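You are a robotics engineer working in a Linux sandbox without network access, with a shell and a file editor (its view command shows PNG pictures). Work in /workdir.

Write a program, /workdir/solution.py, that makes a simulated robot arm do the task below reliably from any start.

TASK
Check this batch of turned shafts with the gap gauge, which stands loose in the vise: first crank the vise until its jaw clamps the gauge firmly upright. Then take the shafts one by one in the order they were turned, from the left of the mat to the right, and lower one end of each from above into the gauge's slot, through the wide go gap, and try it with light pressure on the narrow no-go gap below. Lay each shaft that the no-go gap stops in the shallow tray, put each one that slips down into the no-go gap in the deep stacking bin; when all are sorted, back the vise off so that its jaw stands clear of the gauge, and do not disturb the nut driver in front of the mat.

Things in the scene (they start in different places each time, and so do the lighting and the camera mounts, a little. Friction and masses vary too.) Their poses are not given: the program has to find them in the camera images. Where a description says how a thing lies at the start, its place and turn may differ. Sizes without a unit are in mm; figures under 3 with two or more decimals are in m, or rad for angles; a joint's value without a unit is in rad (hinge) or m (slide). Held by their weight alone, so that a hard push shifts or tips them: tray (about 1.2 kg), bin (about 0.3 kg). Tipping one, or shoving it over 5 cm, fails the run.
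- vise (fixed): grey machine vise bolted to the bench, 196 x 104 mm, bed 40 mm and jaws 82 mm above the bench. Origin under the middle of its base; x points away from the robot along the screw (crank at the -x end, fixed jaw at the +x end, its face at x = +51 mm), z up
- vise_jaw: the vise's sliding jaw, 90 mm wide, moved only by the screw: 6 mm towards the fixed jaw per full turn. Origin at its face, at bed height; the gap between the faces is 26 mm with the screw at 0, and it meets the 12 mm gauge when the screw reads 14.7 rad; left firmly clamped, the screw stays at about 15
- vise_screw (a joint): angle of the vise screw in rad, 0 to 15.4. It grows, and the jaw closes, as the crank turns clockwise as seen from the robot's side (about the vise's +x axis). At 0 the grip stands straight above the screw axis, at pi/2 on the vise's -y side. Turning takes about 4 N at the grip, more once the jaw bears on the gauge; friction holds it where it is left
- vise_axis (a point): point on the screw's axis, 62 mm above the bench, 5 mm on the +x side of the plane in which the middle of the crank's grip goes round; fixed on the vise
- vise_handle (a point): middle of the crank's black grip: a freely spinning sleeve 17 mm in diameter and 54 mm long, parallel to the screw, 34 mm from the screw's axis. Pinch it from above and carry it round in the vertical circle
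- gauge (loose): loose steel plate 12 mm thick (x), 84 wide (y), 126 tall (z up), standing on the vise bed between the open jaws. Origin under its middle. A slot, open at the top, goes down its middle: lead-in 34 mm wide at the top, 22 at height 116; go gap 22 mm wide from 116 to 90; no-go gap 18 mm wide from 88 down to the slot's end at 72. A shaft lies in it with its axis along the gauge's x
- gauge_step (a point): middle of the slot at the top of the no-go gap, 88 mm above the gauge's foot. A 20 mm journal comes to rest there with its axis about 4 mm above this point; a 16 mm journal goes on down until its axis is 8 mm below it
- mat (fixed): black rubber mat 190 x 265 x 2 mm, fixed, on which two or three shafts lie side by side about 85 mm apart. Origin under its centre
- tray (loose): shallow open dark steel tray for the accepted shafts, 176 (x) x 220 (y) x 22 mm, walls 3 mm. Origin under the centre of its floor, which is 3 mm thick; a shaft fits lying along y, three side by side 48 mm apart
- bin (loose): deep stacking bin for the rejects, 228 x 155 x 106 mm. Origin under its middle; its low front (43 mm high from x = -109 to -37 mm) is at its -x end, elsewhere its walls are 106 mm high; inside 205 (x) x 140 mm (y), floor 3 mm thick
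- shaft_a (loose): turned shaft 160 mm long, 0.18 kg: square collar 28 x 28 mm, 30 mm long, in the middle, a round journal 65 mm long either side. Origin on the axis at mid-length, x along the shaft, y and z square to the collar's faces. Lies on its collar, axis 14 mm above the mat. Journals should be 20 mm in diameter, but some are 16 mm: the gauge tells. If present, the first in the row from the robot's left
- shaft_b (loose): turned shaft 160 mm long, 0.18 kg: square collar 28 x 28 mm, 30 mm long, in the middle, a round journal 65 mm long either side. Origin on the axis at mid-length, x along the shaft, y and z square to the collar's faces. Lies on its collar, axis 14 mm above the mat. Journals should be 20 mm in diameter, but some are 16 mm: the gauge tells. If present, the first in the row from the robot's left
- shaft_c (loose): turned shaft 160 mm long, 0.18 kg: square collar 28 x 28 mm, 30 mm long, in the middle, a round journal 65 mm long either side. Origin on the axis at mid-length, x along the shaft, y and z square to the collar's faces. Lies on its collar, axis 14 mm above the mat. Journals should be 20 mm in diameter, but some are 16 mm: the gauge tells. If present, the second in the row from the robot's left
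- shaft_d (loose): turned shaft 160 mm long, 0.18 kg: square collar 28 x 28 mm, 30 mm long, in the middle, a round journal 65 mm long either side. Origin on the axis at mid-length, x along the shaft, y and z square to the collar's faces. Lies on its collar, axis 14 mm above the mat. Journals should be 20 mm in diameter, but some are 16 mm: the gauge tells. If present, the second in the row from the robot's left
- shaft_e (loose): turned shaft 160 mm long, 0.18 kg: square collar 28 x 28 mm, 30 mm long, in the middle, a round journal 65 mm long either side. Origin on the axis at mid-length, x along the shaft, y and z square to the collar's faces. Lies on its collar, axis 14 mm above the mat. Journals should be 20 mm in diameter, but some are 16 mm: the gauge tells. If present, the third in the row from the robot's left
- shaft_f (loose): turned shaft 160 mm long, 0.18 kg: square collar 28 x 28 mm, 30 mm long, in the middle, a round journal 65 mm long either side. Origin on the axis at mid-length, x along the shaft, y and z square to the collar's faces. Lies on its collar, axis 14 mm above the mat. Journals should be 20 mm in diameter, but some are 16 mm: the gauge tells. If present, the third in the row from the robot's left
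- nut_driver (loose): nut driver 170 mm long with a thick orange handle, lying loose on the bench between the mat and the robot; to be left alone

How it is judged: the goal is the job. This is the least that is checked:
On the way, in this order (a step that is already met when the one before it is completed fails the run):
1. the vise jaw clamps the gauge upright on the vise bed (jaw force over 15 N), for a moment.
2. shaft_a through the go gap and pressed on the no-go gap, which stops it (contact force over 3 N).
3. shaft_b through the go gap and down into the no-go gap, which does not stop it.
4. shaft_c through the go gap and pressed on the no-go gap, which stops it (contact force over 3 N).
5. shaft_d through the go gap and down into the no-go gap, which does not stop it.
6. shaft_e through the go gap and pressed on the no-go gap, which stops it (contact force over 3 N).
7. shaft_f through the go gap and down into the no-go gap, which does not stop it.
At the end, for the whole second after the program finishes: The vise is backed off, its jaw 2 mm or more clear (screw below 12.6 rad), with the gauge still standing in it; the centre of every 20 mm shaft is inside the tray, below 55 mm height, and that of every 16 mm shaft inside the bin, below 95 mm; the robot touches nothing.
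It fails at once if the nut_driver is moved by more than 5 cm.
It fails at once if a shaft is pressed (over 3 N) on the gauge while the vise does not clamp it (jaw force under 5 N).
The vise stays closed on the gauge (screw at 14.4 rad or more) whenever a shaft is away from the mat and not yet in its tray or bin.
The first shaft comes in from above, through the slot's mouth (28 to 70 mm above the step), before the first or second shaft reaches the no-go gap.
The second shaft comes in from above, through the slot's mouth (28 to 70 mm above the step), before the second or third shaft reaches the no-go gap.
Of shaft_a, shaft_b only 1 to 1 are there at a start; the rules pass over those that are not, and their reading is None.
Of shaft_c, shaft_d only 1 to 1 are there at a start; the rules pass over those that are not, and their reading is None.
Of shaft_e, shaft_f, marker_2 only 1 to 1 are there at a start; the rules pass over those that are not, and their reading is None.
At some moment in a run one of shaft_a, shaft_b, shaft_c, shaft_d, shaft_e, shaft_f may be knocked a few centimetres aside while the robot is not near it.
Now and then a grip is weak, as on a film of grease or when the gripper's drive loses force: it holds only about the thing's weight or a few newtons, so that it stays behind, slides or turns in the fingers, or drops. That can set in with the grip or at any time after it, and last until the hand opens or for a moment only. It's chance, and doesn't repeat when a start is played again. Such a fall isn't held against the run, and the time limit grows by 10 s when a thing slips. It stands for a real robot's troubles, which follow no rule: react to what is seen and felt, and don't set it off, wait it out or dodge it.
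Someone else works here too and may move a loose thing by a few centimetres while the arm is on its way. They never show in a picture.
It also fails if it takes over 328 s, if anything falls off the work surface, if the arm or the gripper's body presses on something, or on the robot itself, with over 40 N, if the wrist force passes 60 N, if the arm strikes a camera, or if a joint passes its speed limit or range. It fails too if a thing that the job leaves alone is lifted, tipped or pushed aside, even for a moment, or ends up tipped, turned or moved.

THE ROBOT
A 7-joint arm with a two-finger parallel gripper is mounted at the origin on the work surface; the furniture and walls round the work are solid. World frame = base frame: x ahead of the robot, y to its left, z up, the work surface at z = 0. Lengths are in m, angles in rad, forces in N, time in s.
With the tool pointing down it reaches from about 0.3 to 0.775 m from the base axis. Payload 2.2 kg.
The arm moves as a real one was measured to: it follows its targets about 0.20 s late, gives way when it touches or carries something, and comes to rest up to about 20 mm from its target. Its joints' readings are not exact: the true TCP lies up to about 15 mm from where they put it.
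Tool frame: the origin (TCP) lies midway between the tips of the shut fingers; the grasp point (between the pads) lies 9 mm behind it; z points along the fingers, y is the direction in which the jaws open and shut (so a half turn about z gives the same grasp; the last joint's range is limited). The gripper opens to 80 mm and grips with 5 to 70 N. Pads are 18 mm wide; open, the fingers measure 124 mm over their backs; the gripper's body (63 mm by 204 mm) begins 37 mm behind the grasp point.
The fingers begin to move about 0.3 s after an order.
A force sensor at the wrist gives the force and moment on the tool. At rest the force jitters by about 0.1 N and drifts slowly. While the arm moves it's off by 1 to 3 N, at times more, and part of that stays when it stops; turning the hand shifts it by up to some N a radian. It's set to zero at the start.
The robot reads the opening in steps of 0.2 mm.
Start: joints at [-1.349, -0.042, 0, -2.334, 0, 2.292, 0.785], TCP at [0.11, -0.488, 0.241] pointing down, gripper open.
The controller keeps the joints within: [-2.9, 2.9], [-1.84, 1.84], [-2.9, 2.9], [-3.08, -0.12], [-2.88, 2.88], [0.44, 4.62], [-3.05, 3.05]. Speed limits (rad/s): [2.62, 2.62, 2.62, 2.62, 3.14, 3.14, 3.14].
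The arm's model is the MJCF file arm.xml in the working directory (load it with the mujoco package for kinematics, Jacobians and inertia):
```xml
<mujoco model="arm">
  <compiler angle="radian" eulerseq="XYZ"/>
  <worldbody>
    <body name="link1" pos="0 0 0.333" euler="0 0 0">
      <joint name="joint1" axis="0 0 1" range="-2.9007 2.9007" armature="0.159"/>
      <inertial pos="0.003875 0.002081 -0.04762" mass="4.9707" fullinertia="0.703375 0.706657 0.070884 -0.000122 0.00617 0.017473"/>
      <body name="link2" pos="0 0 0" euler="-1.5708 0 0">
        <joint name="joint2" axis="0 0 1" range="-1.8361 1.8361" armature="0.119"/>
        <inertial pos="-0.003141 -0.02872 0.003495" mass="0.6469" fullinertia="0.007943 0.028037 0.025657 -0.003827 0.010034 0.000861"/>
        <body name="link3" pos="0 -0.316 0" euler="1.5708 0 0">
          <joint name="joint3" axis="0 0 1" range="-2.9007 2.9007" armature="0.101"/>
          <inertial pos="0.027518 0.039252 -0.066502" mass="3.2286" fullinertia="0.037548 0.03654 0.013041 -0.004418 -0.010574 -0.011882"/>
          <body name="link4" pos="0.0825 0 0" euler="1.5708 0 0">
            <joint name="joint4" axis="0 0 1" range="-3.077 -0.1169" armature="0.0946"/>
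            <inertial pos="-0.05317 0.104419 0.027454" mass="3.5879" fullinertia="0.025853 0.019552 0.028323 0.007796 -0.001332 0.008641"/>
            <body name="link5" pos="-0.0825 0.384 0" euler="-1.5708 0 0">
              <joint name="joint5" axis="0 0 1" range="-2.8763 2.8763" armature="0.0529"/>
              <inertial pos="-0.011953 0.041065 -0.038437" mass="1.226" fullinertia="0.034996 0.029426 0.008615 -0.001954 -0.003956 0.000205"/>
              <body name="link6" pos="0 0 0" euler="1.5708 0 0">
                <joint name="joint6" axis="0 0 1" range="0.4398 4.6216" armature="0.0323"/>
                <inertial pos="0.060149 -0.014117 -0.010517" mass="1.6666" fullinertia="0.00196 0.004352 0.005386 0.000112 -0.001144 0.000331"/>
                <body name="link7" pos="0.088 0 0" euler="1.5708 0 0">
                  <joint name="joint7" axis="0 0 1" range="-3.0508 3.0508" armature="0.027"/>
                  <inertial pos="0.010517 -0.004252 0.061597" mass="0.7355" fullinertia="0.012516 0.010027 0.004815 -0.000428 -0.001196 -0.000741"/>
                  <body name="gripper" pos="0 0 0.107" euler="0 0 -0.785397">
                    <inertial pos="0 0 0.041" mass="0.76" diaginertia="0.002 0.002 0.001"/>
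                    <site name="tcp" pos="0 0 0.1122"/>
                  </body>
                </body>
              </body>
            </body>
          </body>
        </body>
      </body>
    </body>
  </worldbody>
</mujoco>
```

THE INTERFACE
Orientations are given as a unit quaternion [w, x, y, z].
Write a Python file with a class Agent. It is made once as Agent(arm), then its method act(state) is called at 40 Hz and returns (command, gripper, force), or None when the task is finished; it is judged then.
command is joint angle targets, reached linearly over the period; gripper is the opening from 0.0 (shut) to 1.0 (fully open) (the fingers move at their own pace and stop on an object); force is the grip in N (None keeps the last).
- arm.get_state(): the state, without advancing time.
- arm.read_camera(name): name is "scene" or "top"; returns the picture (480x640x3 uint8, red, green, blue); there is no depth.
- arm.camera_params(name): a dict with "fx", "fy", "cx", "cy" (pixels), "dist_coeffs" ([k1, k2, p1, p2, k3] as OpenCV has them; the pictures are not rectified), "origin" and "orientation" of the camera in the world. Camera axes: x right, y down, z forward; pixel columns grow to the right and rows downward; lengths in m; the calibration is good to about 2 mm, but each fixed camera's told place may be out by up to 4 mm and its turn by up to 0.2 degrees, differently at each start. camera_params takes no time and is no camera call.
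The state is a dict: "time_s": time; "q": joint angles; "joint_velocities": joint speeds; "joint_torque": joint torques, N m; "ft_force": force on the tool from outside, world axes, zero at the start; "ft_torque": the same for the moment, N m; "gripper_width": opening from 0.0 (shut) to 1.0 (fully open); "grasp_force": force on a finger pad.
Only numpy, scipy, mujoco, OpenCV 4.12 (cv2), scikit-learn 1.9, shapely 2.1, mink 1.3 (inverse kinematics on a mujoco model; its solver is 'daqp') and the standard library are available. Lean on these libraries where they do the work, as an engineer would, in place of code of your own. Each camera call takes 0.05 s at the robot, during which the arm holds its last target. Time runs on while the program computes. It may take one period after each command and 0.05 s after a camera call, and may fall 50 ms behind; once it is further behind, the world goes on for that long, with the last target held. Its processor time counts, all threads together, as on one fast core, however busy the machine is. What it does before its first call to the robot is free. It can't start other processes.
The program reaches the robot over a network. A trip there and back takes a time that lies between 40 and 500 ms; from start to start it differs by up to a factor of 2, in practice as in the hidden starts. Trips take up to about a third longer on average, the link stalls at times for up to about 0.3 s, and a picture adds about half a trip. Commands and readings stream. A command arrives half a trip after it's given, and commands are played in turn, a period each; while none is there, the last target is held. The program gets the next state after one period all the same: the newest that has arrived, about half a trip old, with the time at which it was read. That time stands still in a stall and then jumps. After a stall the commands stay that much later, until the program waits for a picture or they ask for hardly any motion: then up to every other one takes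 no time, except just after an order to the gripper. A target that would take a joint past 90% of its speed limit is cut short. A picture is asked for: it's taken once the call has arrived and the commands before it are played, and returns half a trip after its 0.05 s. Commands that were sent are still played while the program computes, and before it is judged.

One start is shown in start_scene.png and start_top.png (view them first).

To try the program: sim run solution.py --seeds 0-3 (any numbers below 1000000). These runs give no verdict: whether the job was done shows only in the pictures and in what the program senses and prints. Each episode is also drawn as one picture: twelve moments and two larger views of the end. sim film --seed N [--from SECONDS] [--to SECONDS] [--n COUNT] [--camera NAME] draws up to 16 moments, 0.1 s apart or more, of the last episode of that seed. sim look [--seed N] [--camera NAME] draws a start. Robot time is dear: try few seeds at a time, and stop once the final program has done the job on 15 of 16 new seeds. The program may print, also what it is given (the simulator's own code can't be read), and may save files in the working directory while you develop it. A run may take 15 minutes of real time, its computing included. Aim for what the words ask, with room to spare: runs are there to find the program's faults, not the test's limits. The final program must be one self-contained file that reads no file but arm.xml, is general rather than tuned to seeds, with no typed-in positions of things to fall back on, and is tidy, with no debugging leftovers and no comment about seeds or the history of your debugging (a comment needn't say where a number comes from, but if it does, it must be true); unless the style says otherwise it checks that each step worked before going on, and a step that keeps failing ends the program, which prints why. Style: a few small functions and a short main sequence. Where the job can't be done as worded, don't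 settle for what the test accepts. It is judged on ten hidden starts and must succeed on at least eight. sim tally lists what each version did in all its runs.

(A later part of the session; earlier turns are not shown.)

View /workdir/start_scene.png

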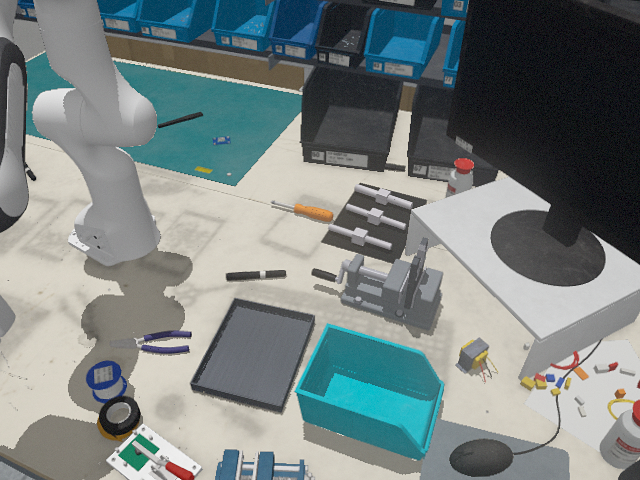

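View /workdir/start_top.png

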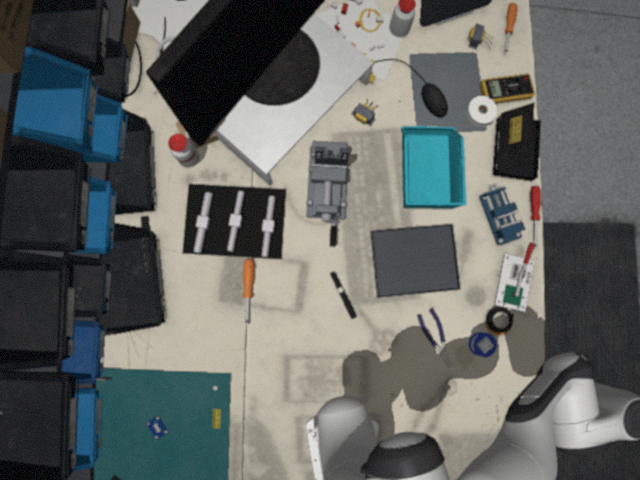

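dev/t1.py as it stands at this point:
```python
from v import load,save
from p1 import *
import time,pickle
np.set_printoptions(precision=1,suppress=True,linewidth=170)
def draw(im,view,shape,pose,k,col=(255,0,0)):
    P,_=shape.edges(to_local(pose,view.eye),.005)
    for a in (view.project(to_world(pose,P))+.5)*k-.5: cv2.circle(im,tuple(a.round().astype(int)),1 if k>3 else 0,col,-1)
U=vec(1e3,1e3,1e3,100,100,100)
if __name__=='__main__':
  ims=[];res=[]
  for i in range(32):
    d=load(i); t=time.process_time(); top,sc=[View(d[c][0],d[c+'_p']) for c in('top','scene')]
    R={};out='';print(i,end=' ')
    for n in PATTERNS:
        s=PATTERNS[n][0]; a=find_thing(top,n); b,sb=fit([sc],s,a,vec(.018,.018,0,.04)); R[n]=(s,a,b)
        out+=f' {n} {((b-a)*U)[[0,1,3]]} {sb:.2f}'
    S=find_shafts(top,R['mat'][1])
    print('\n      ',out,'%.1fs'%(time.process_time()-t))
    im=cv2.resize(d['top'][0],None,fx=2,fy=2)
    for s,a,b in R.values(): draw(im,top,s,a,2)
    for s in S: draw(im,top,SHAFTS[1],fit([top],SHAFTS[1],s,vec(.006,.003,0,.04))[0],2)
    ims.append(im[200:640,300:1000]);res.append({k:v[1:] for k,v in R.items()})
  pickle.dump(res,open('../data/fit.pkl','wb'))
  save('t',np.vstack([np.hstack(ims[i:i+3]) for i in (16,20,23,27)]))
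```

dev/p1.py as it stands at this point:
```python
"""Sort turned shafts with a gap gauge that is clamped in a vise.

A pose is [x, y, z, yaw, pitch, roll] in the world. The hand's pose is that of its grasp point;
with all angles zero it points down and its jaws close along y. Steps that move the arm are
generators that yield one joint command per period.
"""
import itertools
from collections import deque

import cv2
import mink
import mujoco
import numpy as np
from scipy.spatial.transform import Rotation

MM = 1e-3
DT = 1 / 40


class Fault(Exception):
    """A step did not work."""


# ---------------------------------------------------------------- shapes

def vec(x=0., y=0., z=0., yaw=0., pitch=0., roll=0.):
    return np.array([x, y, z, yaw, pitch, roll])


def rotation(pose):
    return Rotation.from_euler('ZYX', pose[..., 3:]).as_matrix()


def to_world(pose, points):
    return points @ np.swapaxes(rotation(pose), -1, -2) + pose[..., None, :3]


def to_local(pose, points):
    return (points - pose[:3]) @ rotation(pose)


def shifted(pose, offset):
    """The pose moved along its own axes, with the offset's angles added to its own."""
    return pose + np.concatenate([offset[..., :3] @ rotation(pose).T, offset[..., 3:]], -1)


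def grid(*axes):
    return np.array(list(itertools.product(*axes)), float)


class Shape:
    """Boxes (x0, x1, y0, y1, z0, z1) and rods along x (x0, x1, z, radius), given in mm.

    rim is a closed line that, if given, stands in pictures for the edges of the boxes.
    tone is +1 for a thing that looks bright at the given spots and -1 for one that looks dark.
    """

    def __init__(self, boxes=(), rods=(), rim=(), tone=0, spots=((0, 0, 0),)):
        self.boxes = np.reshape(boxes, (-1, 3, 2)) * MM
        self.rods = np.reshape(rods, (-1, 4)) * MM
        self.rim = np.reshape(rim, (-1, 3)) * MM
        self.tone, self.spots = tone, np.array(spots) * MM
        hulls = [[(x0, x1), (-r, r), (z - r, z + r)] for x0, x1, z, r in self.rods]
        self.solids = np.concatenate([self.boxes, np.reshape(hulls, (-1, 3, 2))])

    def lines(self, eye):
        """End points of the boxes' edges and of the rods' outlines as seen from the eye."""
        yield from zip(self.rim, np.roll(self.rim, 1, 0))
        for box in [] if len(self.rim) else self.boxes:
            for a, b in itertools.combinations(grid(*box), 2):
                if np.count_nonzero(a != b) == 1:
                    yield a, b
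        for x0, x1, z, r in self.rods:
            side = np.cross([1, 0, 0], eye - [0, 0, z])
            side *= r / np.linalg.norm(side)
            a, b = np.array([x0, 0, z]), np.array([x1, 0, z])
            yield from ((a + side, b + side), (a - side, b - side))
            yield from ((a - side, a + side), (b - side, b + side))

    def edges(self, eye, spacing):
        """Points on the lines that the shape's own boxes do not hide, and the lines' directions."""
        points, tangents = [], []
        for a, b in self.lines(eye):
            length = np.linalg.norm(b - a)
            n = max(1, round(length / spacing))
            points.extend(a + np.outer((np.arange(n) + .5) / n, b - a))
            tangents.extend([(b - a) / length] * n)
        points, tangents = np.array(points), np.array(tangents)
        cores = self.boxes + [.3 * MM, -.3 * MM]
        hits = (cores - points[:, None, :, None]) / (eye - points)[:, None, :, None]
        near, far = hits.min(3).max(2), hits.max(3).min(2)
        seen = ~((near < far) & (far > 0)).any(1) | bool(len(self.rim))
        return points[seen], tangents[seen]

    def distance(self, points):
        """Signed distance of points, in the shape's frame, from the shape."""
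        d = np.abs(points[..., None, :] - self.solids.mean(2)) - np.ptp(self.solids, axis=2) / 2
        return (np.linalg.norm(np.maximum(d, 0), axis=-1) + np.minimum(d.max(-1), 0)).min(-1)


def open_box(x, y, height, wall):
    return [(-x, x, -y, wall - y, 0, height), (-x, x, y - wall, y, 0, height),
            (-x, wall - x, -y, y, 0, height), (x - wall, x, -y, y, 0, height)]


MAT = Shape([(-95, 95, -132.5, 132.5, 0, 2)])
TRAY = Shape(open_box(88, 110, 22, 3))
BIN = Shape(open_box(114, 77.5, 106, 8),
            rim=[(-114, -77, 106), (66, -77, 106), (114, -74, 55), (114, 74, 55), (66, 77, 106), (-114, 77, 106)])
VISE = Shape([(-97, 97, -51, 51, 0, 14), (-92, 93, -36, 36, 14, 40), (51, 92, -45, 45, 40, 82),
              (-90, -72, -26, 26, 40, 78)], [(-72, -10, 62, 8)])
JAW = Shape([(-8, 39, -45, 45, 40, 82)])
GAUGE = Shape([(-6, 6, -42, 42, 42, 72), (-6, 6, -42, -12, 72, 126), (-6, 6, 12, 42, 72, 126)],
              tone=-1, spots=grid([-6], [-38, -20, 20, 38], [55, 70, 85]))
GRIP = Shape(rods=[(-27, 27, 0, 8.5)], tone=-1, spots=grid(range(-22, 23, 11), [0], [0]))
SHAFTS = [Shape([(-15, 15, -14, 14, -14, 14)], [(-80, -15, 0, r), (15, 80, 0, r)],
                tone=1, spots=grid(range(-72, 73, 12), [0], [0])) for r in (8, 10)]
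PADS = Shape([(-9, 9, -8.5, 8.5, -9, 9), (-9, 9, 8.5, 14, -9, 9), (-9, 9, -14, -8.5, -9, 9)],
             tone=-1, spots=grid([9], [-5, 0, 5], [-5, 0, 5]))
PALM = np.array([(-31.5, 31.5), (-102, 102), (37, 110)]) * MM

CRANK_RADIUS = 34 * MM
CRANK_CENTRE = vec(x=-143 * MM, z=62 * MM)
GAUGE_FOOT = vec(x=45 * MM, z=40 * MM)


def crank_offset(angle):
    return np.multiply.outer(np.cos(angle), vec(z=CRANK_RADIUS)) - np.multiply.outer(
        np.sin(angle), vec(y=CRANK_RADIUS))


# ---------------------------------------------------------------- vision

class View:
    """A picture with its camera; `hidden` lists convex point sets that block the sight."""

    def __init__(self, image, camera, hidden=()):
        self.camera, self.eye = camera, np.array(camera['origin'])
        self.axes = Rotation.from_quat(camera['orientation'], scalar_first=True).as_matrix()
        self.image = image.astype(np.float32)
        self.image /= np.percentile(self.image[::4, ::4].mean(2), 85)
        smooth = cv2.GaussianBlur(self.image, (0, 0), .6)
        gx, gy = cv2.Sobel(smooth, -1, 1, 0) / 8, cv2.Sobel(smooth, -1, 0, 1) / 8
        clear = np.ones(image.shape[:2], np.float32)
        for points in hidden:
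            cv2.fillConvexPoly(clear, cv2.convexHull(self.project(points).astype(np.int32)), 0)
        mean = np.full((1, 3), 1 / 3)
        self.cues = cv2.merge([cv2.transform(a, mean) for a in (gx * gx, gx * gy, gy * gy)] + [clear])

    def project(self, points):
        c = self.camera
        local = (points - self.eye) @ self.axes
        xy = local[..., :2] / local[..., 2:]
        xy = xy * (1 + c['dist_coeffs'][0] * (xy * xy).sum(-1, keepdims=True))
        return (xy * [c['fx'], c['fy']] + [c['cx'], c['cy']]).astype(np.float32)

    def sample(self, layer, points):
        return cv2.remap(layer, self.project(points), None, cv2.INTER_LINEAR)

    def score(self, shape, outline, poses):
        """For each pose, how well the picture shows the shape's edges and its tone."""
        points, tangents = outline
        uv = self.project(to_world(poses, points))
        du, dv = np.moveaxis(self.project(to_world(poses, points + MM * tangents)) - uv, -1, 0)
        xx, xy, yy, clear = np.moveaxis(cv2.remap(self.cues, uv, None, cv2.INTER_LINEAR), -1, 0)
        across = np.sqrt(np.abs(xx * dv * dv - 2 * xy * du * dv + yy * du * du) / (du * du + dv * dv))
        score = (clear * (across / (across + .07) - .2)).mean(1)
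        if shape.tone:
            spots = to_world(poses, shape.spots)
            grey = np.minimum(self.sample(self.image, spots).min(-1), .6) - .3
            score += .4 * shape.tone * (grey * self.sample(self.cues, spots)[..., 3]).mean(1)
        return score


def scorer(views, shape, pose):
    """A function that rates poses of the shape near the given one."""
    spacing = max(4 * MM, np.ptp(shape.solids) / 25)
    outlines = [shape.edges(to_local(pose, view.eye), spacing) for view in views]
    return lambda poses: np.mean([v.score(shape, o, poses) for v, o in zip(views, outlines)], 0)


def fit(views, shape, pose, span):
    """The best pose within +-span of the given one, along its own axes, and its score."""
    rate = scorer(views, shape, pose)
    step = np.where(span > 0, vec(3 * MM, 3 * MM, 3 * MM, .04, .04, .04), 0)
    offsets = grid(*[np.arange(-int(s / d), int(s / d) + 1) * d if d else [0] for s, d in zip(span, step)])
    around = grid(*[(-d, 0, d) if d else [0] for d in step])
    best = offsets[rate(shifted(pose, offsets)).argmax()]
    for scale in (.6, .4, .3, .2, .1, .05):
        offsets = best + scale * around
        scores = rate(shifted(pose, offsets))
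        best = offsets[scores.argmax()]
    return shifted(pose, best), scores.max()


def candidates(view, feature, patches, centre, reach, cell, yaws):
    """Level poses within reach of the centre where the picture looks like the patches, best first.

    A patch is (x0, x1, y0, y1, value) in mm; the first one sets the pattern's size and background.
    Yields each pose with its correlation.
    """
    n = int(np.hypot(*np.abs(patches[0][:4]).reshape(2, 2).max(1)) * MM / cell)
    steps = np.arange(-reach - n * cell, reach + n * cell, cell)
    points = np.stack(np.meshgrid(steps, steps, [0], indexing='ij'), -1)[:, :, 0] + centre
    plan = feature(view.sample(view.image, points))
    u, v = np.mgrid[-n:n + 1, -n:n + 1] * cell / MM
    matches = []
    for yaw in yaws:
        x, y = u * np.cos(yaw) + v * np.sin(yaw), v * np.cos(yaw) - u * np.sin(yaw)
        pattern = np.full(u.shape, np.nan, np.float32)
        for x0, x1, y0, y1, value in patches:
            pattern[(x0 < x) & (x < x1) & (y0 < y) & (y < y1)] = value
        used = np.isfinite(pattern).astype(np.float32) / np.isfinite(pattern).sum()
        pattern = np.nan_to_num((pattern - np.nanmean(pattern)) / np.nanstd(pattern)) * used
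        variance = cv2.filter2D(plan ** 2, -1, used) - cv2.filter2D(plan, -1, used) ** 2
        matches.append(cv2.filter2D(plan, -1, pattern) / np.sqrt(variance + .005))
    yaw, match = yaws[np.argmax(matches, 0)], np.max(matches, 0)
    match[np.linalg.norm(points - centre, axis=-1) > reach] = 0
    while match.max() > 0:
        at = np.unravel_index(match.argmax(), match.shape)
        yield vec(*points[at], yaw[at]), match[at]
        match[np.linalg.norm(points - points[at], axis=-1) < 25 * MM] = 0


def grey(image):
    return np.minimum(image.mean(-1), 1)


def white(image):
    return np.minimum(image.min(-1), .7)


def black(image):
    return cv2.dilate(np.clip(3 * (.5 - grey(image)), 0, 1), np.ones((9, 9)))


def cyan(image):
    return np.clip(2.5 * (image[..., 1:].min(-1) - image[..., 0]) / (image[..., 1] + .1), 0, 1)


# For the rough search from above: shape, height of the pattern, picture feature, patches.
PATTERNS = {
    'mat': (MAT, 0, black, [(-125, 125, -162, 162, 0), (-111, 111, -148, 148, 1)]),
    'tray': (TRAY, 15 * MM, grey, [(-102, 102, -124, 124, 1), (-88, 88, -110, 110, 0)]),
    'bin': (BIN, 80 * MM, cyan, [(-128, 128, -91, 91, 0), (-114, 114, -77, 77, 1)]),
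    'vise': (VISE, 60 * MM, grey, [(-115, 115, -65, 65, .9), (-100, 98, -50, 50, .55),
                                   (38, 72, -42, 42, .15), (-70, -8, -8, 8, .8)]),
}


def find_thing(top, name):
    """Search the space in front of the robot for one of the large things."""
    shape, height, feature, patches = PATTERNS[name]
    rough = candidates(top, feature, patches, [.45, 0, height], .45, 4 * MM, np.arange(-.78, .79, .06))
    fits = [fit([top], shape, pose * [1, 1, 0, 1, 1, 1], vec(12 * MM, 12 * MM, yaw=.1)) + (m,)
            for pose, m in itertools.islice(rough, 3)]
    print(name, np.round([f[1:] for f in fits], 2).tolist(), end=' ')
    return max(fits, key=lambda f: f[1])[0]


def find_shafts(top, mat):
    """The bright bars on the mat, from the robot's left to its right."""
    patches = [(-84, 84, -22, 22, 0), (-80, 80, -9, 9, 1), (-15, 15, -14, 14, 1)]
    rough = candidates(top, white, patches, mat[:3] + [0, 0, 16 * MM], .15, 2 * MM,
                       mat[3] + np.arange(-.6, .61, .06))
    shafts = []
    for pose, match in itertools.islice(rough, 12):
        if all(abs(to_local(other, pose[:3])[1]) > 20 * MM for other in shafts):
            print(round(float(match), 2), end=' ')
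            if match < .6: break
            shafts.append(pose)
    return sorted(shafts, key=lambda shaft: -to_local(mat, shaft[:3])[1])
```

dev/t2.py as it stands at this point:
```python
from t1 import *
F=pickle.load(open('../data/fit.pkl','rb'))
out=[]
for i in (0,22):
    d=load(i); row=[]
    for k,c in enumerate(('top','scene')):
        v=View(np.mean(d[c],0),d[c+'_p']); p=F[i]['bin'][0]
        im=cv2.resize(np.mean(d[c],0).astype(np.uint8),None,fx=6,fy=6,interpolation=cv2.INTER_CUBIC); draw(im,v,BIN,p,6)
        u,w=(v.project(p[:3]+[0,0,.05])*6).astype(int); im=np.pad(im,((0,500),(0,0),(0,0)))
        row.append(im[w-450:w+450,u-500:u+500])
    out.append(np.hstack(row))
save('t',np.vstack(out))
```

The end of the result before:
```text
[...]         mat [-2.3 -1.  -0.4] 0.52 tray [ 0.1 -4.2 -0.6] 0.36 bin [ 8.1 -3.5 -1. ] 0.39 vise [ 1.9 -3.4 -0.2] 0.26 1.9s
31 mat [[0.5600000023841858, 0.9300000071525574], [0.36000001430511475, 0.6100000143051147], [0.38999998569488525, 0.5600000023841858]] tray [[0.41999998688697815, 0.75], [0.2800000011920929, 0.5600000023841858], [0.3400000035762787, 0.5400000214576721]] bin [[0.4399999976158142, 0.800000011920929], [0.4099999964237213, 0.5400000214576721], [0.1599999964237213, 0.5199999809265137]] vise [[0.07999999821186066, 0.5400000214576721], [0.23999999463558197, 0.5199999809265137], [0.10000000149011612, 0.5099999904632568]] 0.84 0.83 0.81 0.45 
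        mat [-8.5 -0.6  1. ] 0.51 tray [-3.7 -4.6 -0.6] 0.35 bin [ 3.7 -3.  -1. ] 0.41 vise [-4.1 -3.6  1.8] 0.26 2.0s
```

```bash
cd /workdir/dev; python - <<'E'
s=open('p1.py').read()
i=s.index("def find_thing");j=s.index("def find_shafts")
s=s[:i]+'''def find_things(top):
    """Search the arm's reach for the large things, keeping clear of those already found."""
    things = {}
    for name, (shape, height, feature, patches, tries) in PATTERNS.items():
        rough = candidates(top, feature, patches, [.45, 0, height], .45, 4 * MM, np.arange(-.78, .79, .06))
        free = (pose * [1, 1, 0, 1, 1, 1] for pose, _ in rough if .3 < np.hypot(*pose[:2]) < .78
                and all(np.hypot(*(pose - other)[:2]) > .13 for other in things.values()))
        fits = [fit([top], shape, pose, vec(12 * MM, 12 * MM, yaw=.1)) for pose in itertools.islice(free, tries)]
        if tries>1: print(['%.2f'%f[1] for f in fits],end=' ')
        things[name], score = max(fits, key=lambda f: f[1])
        if score < .12:
            raise Fault(f'cannot find the {name}')
    return things


def camera_mismatch(scene, things):
    """How far the scene camera sees everything displaced from where the top camera does."""
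    rates = [(scorer([scene], PATTERNS[name][0], pose), pose) for name, pose in things.items()]
    best = vec()
    for step in (2 * MM, .3 * MM):
        steps = np.arange(-9, 10) * step
        offsets = best + grid(steps, steps, *[[0]] * 4)
        best = offsets[sum(rate(pose + offsets) for rate, pose in rates).argmax()]
    return best[:3]


'''+s[j:]
s=s.replace("148, 1)])","148, 1)], 1)").replace("110, 0)])","110, 0)], 1)").replace("77, 1)])","77, 1)], 1)").replace("8, .8)])","8, .8)], 6)")
s=s.replace("            print(round(float(match), 2), end=' ')\n","")
open('p1.py','w').write(s)
E
cat > t3.py <<'E'
from t1 import *
res=[];ims=[]
for i in range(32):
    d=load(i); top,sc=[View(d[c][0],d[c+'_p']) for c in('top','scene')]
    th=find_things(top); m=camera_mismatch(sc,th); sc.eye-=m; print(i,m*1e3); res.append((th,m))
    im=d['top'][0].copy()
    for n in th: draw(im,top,PATTERNS[n][0],th[n],1)
    ims.append(im[100:320,170:480])
pickle.dump(res,open('../data/fit.pkl','wb'))
save('t',np.vstack([np.hstack(ims[i:i+6]) for i in range(0,30,6)]))
E
python t3.py; cat > t4.py <<'E'
from t1 import *
from scipy.optimize import minimize
F=pickle.load(open('../data/fit.pkl','rb'));V=[]
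for i in range(32):
    d=load(i); top,sc=[View(d[c][0],d[c+'_p']) for c in('top','scene')]; sc.eye-=F[i][1]; V.append([top,sc])
def tune(name,make,d0,steps=(1,),it=3):
    d=np.array(d0,float); P=[f[0][name] for f in F]
    for k in range(it):
        s=make(d); R=[fit(v,s,p,vec(.006,.006,0,.04)) for v,p in zip(V,P)]; P=[r[0] for r in R]; print(d,np.mean([r[1] for r in R]).round(3).item())
        f=lambda d:np.mean([scorer(v,make(d),p)(p[None])[0] for v,p in zip(V[::2],P[::2])])
        for j in range(len(d)):
            c=[d+np.eye(len(d))[j]*e for e in (-3,-2,-1,0,1,2,3)]; d=max(c,key=f)
    print(d); s=make(d)
    D=np.array([(fit(v[:1],s,p,vec(.004,.004,0,.04))[0]-fit(v[1:],s,p,vec(.004,.004,0,.04))[0])*U for v,p in zip(V,P)]); print(D.mean(0),D.std(0))
tune('bin',lambda d:Shape(open_box(114,77,106,8),rim=[(d[0],-d[1],106),(d[2],-d[1],106),(d[3],-d[4],d[5]),(d[3],d[4],d[5]),(d[2],d[1],106),(d[0],d[1],106)]),[-114,77,66,114,74,55],it=4)
tune('vise',lambda d:Shape([(-d[0],d[0],-d[1],d[1],0,d[2]),(d[3],d[4],-d[5],d[5],d[2],40),(51,d[4],-d[6],d[6],40,82),(d[7],d[8],-d[9],d[9],40,d[10])],[(d[8],-10,62,d[11])]),[97,51,14,-92,92,36,45,-90,-72,26,78,8])
E
python t4.py
```

View /workdir/pics/t.png

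```text
['0.21', '-0.01', '0.12', '0.17', '0.12', '0.04'] 0 [-4.6  0.6  0. ]
['0.23', '0.13', '0.13', '0.13', '0.13', '0.02'] 1 [ 0.9 -1.4  0. ]
['0.21', '0.12', '0.11', '0.10', '0.11', '0.01'] 2 [-4.3  4.   0. ]
['0.21', '0.11', '0.10', '0.12', '0.06', '0.15'] 3 [ 6.3 -7.7  0. ]
['0.22', '0.10', '0.13', '0.12', '0.10', '0.02'] 4 [ 0.3 -4.8  0. ]
['0.22', '0.11', '0.12', '0.08', '0.18', '0.05'] 5 [1.1 1.1 0. ]
['0.27', '0.12', '0.11', '0.10', '0.13', '0.15'] 6 [ 2.6 -3.4  0. ]
['0.25', '0.11', '0.10', '0.12', '0.13', '0.11'] 7 [-1.7 -1.7  0. ]
['0.22', '0.04', '0.10', '0.13', '0.11', '0.09'] 8 [ 1.7 -2.   0. ]
['0.21', '0.13', '0.11', '0.06', '0.03', '0.11'] 9 [2.6 1.4 0. ]
['0.26', '0.14', '0.12', '0.02', '0.16', '0.13'] 10 [ 6.3 -2.   0. ]
['0.26', '0.13', '0.08', '0.09', '0.21', '0.03'] 11 [-6.   1.1  0. ]
['0.08', '0.13', '0.25', '0.11', '0.05', '-0.01'] 12 [ 2.6 -7.2  0. ]
['0.21', '0.11', '0.08', '0.07', '0.10', '0.02'] 13 [-2.3  0.   0. ]
['0.24', '0.06', '0.12', '0.11', '0.12', '0.17'] 14 [ 1.4 -4.   0. ]
['0.21', '0.13', '0.05', '0.10', '0.11', '0.03'] 15 [ 2.  -4.9  0. ]
['0.24', '0.10', '0.11', '0.10', '-0.01', '0.02'] 16 [ 4.6 -1.1  0. ]
['0.23', '0.13', '0.10', '-0.03', '0.13', '0.04'] 17 [6.3 4.  0. ]
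['0.18', '0.11', '0.10', '0.12', '0.11', '0.09'] 18 [ 2.9 -8.3  0. ]
['0.22', '0.10', '0.13', '0.17', '0.07', '0.02'] 19 [-6.3 -9.1  0. ]
['0.06', '0.02', '0.12', '-0.02', '-0.00', '0.05'] 
Traceback (most recent call last):
  File "/workdir/dev/t3.py", line 5, in <module>
    th=find_things(top); m=camera_mismatch(sc,th); sc.eye-=m; print(i,m*1e3); res.append((th,m))
  File "/workdir/dev/p1.py", line 262, in find_things
    raise Fault(f'cannot find the {name}')
p1.Fault: cannot find the vise
Traceback (most recent call last):
  File "/workdir/dev/t4.py", line 5, in <module>
    d=load(i); top,sc=[View(d[c][0],d[c+'_p']) for c in('top','scene')]; sc.eye-=F[i][1]; V.append([top,sc])
                                                                                 ~~~~^^^
KeyError: 1
```

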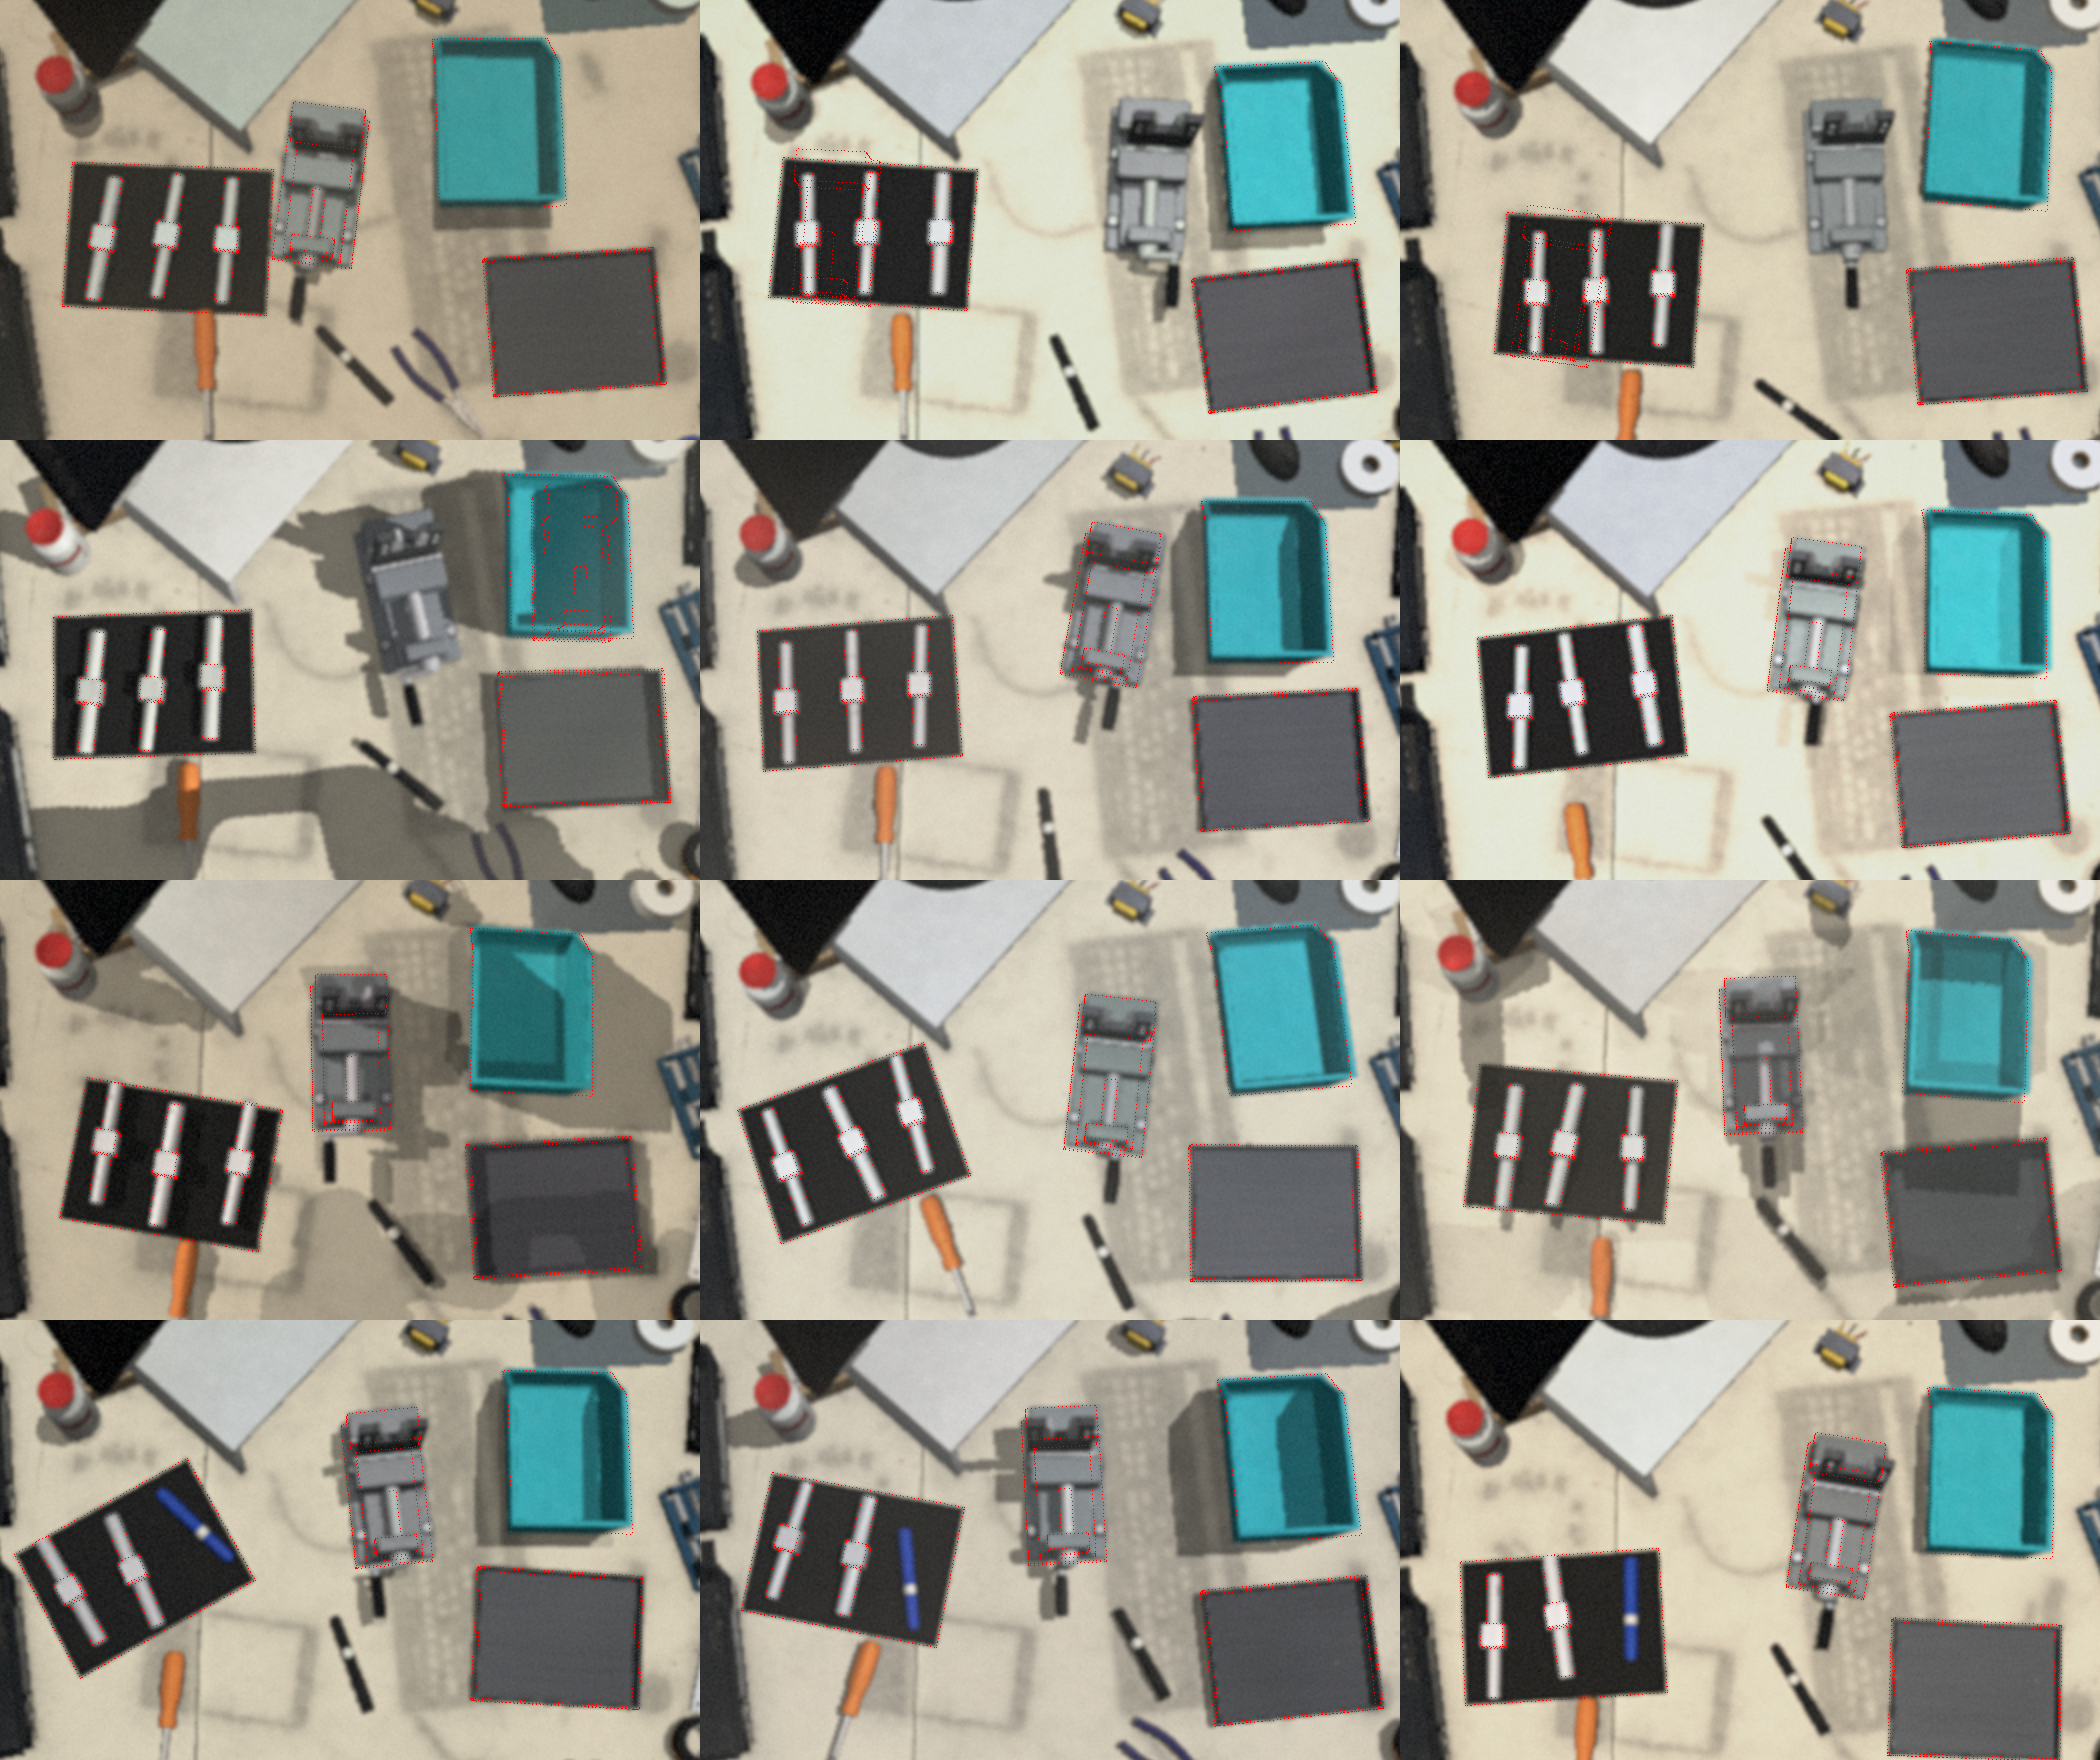

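```bash
cd /workdir/dev; cat > t5.py <<'E'
from t1 import *
import p1
def blue(im):
    im=im/np.percentile(im[::3,::3].reshape(-1,3),80,axis=0).astype(np.float32)
    return (np.clip(5*(im[...,2]-im[...,0])/(im.mean(-1)+.15),0,1)*(1-cyan(im))).astype(np.float32)
opts={'blue':(blue,[(-112,112,-64,64,0),(-100,98,-50,50,1)]),
'inner':(grey,[(-104,104,-54,54,.7),(-100,98,-47,47,.55),(38,70,-42,42,.15),(-13,-6,-44,44,.35),(-97,-90,-30,30,.35),(-70,-8,-8,8,.8)]),
'in2':(grey,[(-100,98,-48,48,.55),(38,70,-42,42,.15),(-13,-6,-44,44,.35),(-97,-90,-30,30,.35),(-70,-8,-8,8,.8)])}
for i in range(32):
    d=load(i); top,sc=[View(d[c][0],d[c+'_p']) for c in('top','scene')]
    print(i,end='')
    for n,(f,p) in opts.items():
        rough = candidates(top, f, p, [.45, 0, .06], .45, 4 * MM, np.arange(-.78, .79, .06))
        R=list(itertools.islice(((q,m) for q,m in rough if .3<np.hypot(*q[:2])<.78),4))
        print(' |',n,' '.join('%.2f(%d,%d)'%(m,q[0]*100,q[1]*100) for q,m in R[:3]),end='')
    print()
E
python t5.py
```

```text
0 | blue 0.87(60,3) 0.63(62,2) 0.62(57,3) | inner 0.63(60,3) 0.52(62,7) 0.51(45,-41) | in2 0.67(60,3) 0.56(62,7) 0.56(45,-41)
1 | blue 0.88(58,5) 0.65(55,5) 0.62(60,5) | inner 0.69(58,5) 0.53(58,3) 0.51(45,-41) | in2 0.71(58,5) 0.55(58,3) 0.55(38,37)
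2 | blue 0.87(60,3) 0.66(57,3) 0.63(63,2) | inner 0.66(60,3) 0.56(60,1) 0.52(45,-41) | in2 0.70(60,3) 0.59(60,1) 0.56(40,21)
3 | blue 0.87(63,5) 0.66(60,6) 0.64(65,5) | inner 0.68(63,5) 0.50(44,-40) 0.48(64,1) | in2 0.69(63,5) 0.56(32,31) 0.54(44,-41)
4 | blue 0.79(60,-1) 0.59(74,18) 0.57(57,-1) | inner 0.69(60,-2) 0.52(60,0) 0.51(59,-5) | in2 0.72(60,-2) 0.57(59,-5) 0.56(60,0)
5 | blue 0.78(58,9) 0.57(54,9) 0.55(61,9) | inner 0.70(58,9) 0.53(30,2) 0.50(59,5) | in2 0.70(58,9) 0.58(30,2) 0.56(69,-12)
6 | blue 0.68(61,0) 0.62(74,18) 0.50(57,0) | inner 0.67(62,0) 0.49(44,-41) 0.48(62,2) | in2 0.72(62,0) 0.54(39,22) 0.53(38,34)
7 | blue 0.84(62,-3) 0.60(74,19) 0.58(65,-2) | inner 0.63(63,-3) 0.52(62,-1) 0.50(45,-41) | in2 0.69(63,-4) 0.57(62,-1) 0.57(36,32)
8 | blue 0.85(60,0) 0.65(58,0) 0.62(63,0) | inner 0.60(61,0) 0.52(44,-41) 0.47(62,3) | in2 0.62(61,0) 0.55(44,-41) 0.54(35,35)
9 | blue 0.87(59,2) 0.65(56,2) 0.63(62,1) | inner 0.64(60,1) 0.51(45,-40) 0.47(36,29) | in2 0.68(60,1) 0.55(45,-41) 0.54(30,5)
10 | blue 0.64(75,18) 0.60(56,7) 0.50(58,6) | inner 0.70(56,7) 0.52(32,31) 0.51(55,4) | in2 0.72(56,7) 0.58(31,32) 0.58(65,31)
11 | blue 0.82(63,0) 0.63(60,0) 0.61(75,18) | inner 0.67(63,0) 0.57(32,2) 0.53(30,0) | in2 0.68(63,0) 0.63(32,3) 0.61(70,-14)
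12 | blue 0.84(64,-2) 0.62(66,-3) 0.62(60,-2) | inner 0.66(64,-3) 0.51(65,0) 0.50(45,-40) | in2 0.73(64,-3) 0.58(40,35) 0.57(40,39)
13 | blue 0.85(62,4) 0.63(60,4) 0.60(65,3) | inner 0.66(63,4) 0.55(32,1) 0.51(45,-41) | in2 0.67(63,4) 0.62(32,2) 0.55(36,33)
14 | blue 0.86(59,7) 0.64(56,7) 0.62(62,7) | inner 0.65(60,7) 0.51(45,-40) 0.49(31,35) | in2 0.68(60,7) 0.57(31,35) 0.55(30,27)
15 | blue 0.69(59,0) 0.57(74,19) 0.55(45,-25) | inner 0.65(60,0) 0.53(60,-3) 0.52(60,2) | in2 0.71(60,0) 0.56(60,-3) 0.56(37,37)
16 | blue 0.84(57,11) 0.60(73,19) 0.59(54,11) | inner 0.67(56,11) 0.50(44,-40) 0.50(68,-7) | in2 0.66(57,11) 0.58(48,-5) 0.55(68,-8)
17 | blue 0.79(59,-4) 0.61(74,18) 0.57(62,-4) | inner 0.68(59,-5) 0.53(59,-2) 0.50(45,-41) | in2 0.72(59,-5) 0.56(59,-8) 0.54(59,-2)
18 | blue 0.87(60,-3) 0.63(62,-3) 0.62(57,-3) | inner 0.68(60,-4) 0.52(60,-1) 0.51(45,-40) | in2 0.71(60,-4) 0.55(45,-41) 0.54(32,21)
19 | blue 0.86(59,-2) 0.64(57,-2) 0.62(74,19) | inner 0.67(59,-2) 0.51(45,-40) 0.50(59,-5) | in2 0.71(59,-2) 0.56(32,32) 0.54(32,22)
20 | blue 0.83(62,-2) 0.64(60,-2) 0.58(73,18) | inner 0.52(30,17) 0.51(31,14) 0.50(45,-41) | in2 0.61(31,16) 0.60(31,13) 0.58(31,19)
21 | blue 0.82(64,-1) 0.61(60,0) 0.60(67,-2) | inner 0.60(64,-1) 0.50(45,-40) 0.46(65,0) | in2 0.65(64,-1) 0.55(50,5) 0.54(38,34)
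22 | blue 0.82(62,0) 0.60(74,18) 0.59(59,0) | inner 0.67(62,0) 0.52(62,-3) 0.50(45,-41) | in2 0.72(62,0) 0.57(62,-3) 0.56(39,23)
23 | blue 0.88(60,5) 0.65(62,5) 0.64(57,5) | inner 0.62(60,5) 0.51(45,-41) 0.49(31,1) | in2 0.67(60,5) 0.59(31,1) 0.56(33,37)
24 | blue 0.88(58,0) 0.63(60,-1) 0.63(55,0) | inner 0.68(58,0) 0.50(44,-40) 0.48(36,31) | in2 0.68(58,0) 0.53(44,-40) 0.53(36,33)
25 | blue 0.81(59,4) 0.59(62,5) 0.59(56,4) | inner 0.60(59,4) 0.50(44,-41) 0.50(34,26) | in2 0.61(31,4) 0.54(59,4) 0.54(33,5)
26 | blue 0.48(59,-3) 0.41(43,-17) 0.40(42,-28) | inner 0.65(59,-4) 0.54(76,1) 0.52(59,-2) | in2 0.70(59,-4) 0.59(70,-19) 0.56(40,37)
27 | blue 0.85(60,1) 0.64(58,0) 0.62(63,1) | inner 0.62(61,0) 0.51(60,3) 0.50(45,-41) | in2 0.68(61,0) 0.58(42,19) 0.56(40,23)
28 | blue 0.83(60,6) 0.61(57,6) 0.58(63,6) | inner 0.59(60,6) 0.50(44,-41) 0.49(61,2) | in2 0.63(60,5) 0.58(32,0) 0.57(38,39)
29 | blue 0.87(59,-3) 0.63(56,-2) 0.63(62,-3) | inner 0.66(59,-3) 0.54(30,3) 0.51(45,-40) | in2 0.70(59,-3) 0.59(30,3) 0.59(31,35)
30 | blue 0.82(63,1) 0.62(60,0) 0.60(66,1) | inner 0.64(64,0) 0.51(45,-40) 0.49(65,-3) | in2 0.69(64,0) 0.60(71,-18) 0.56(37,35)
31 | blue 0.84(59,6) 0.61(62,6) 0.59(75,18) | inner 0.61(59,5) 0.55(60,1) 0.53(59,8) | in2 0.67(59,5) 0.64(69,-22) 0.61(30,3)
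```

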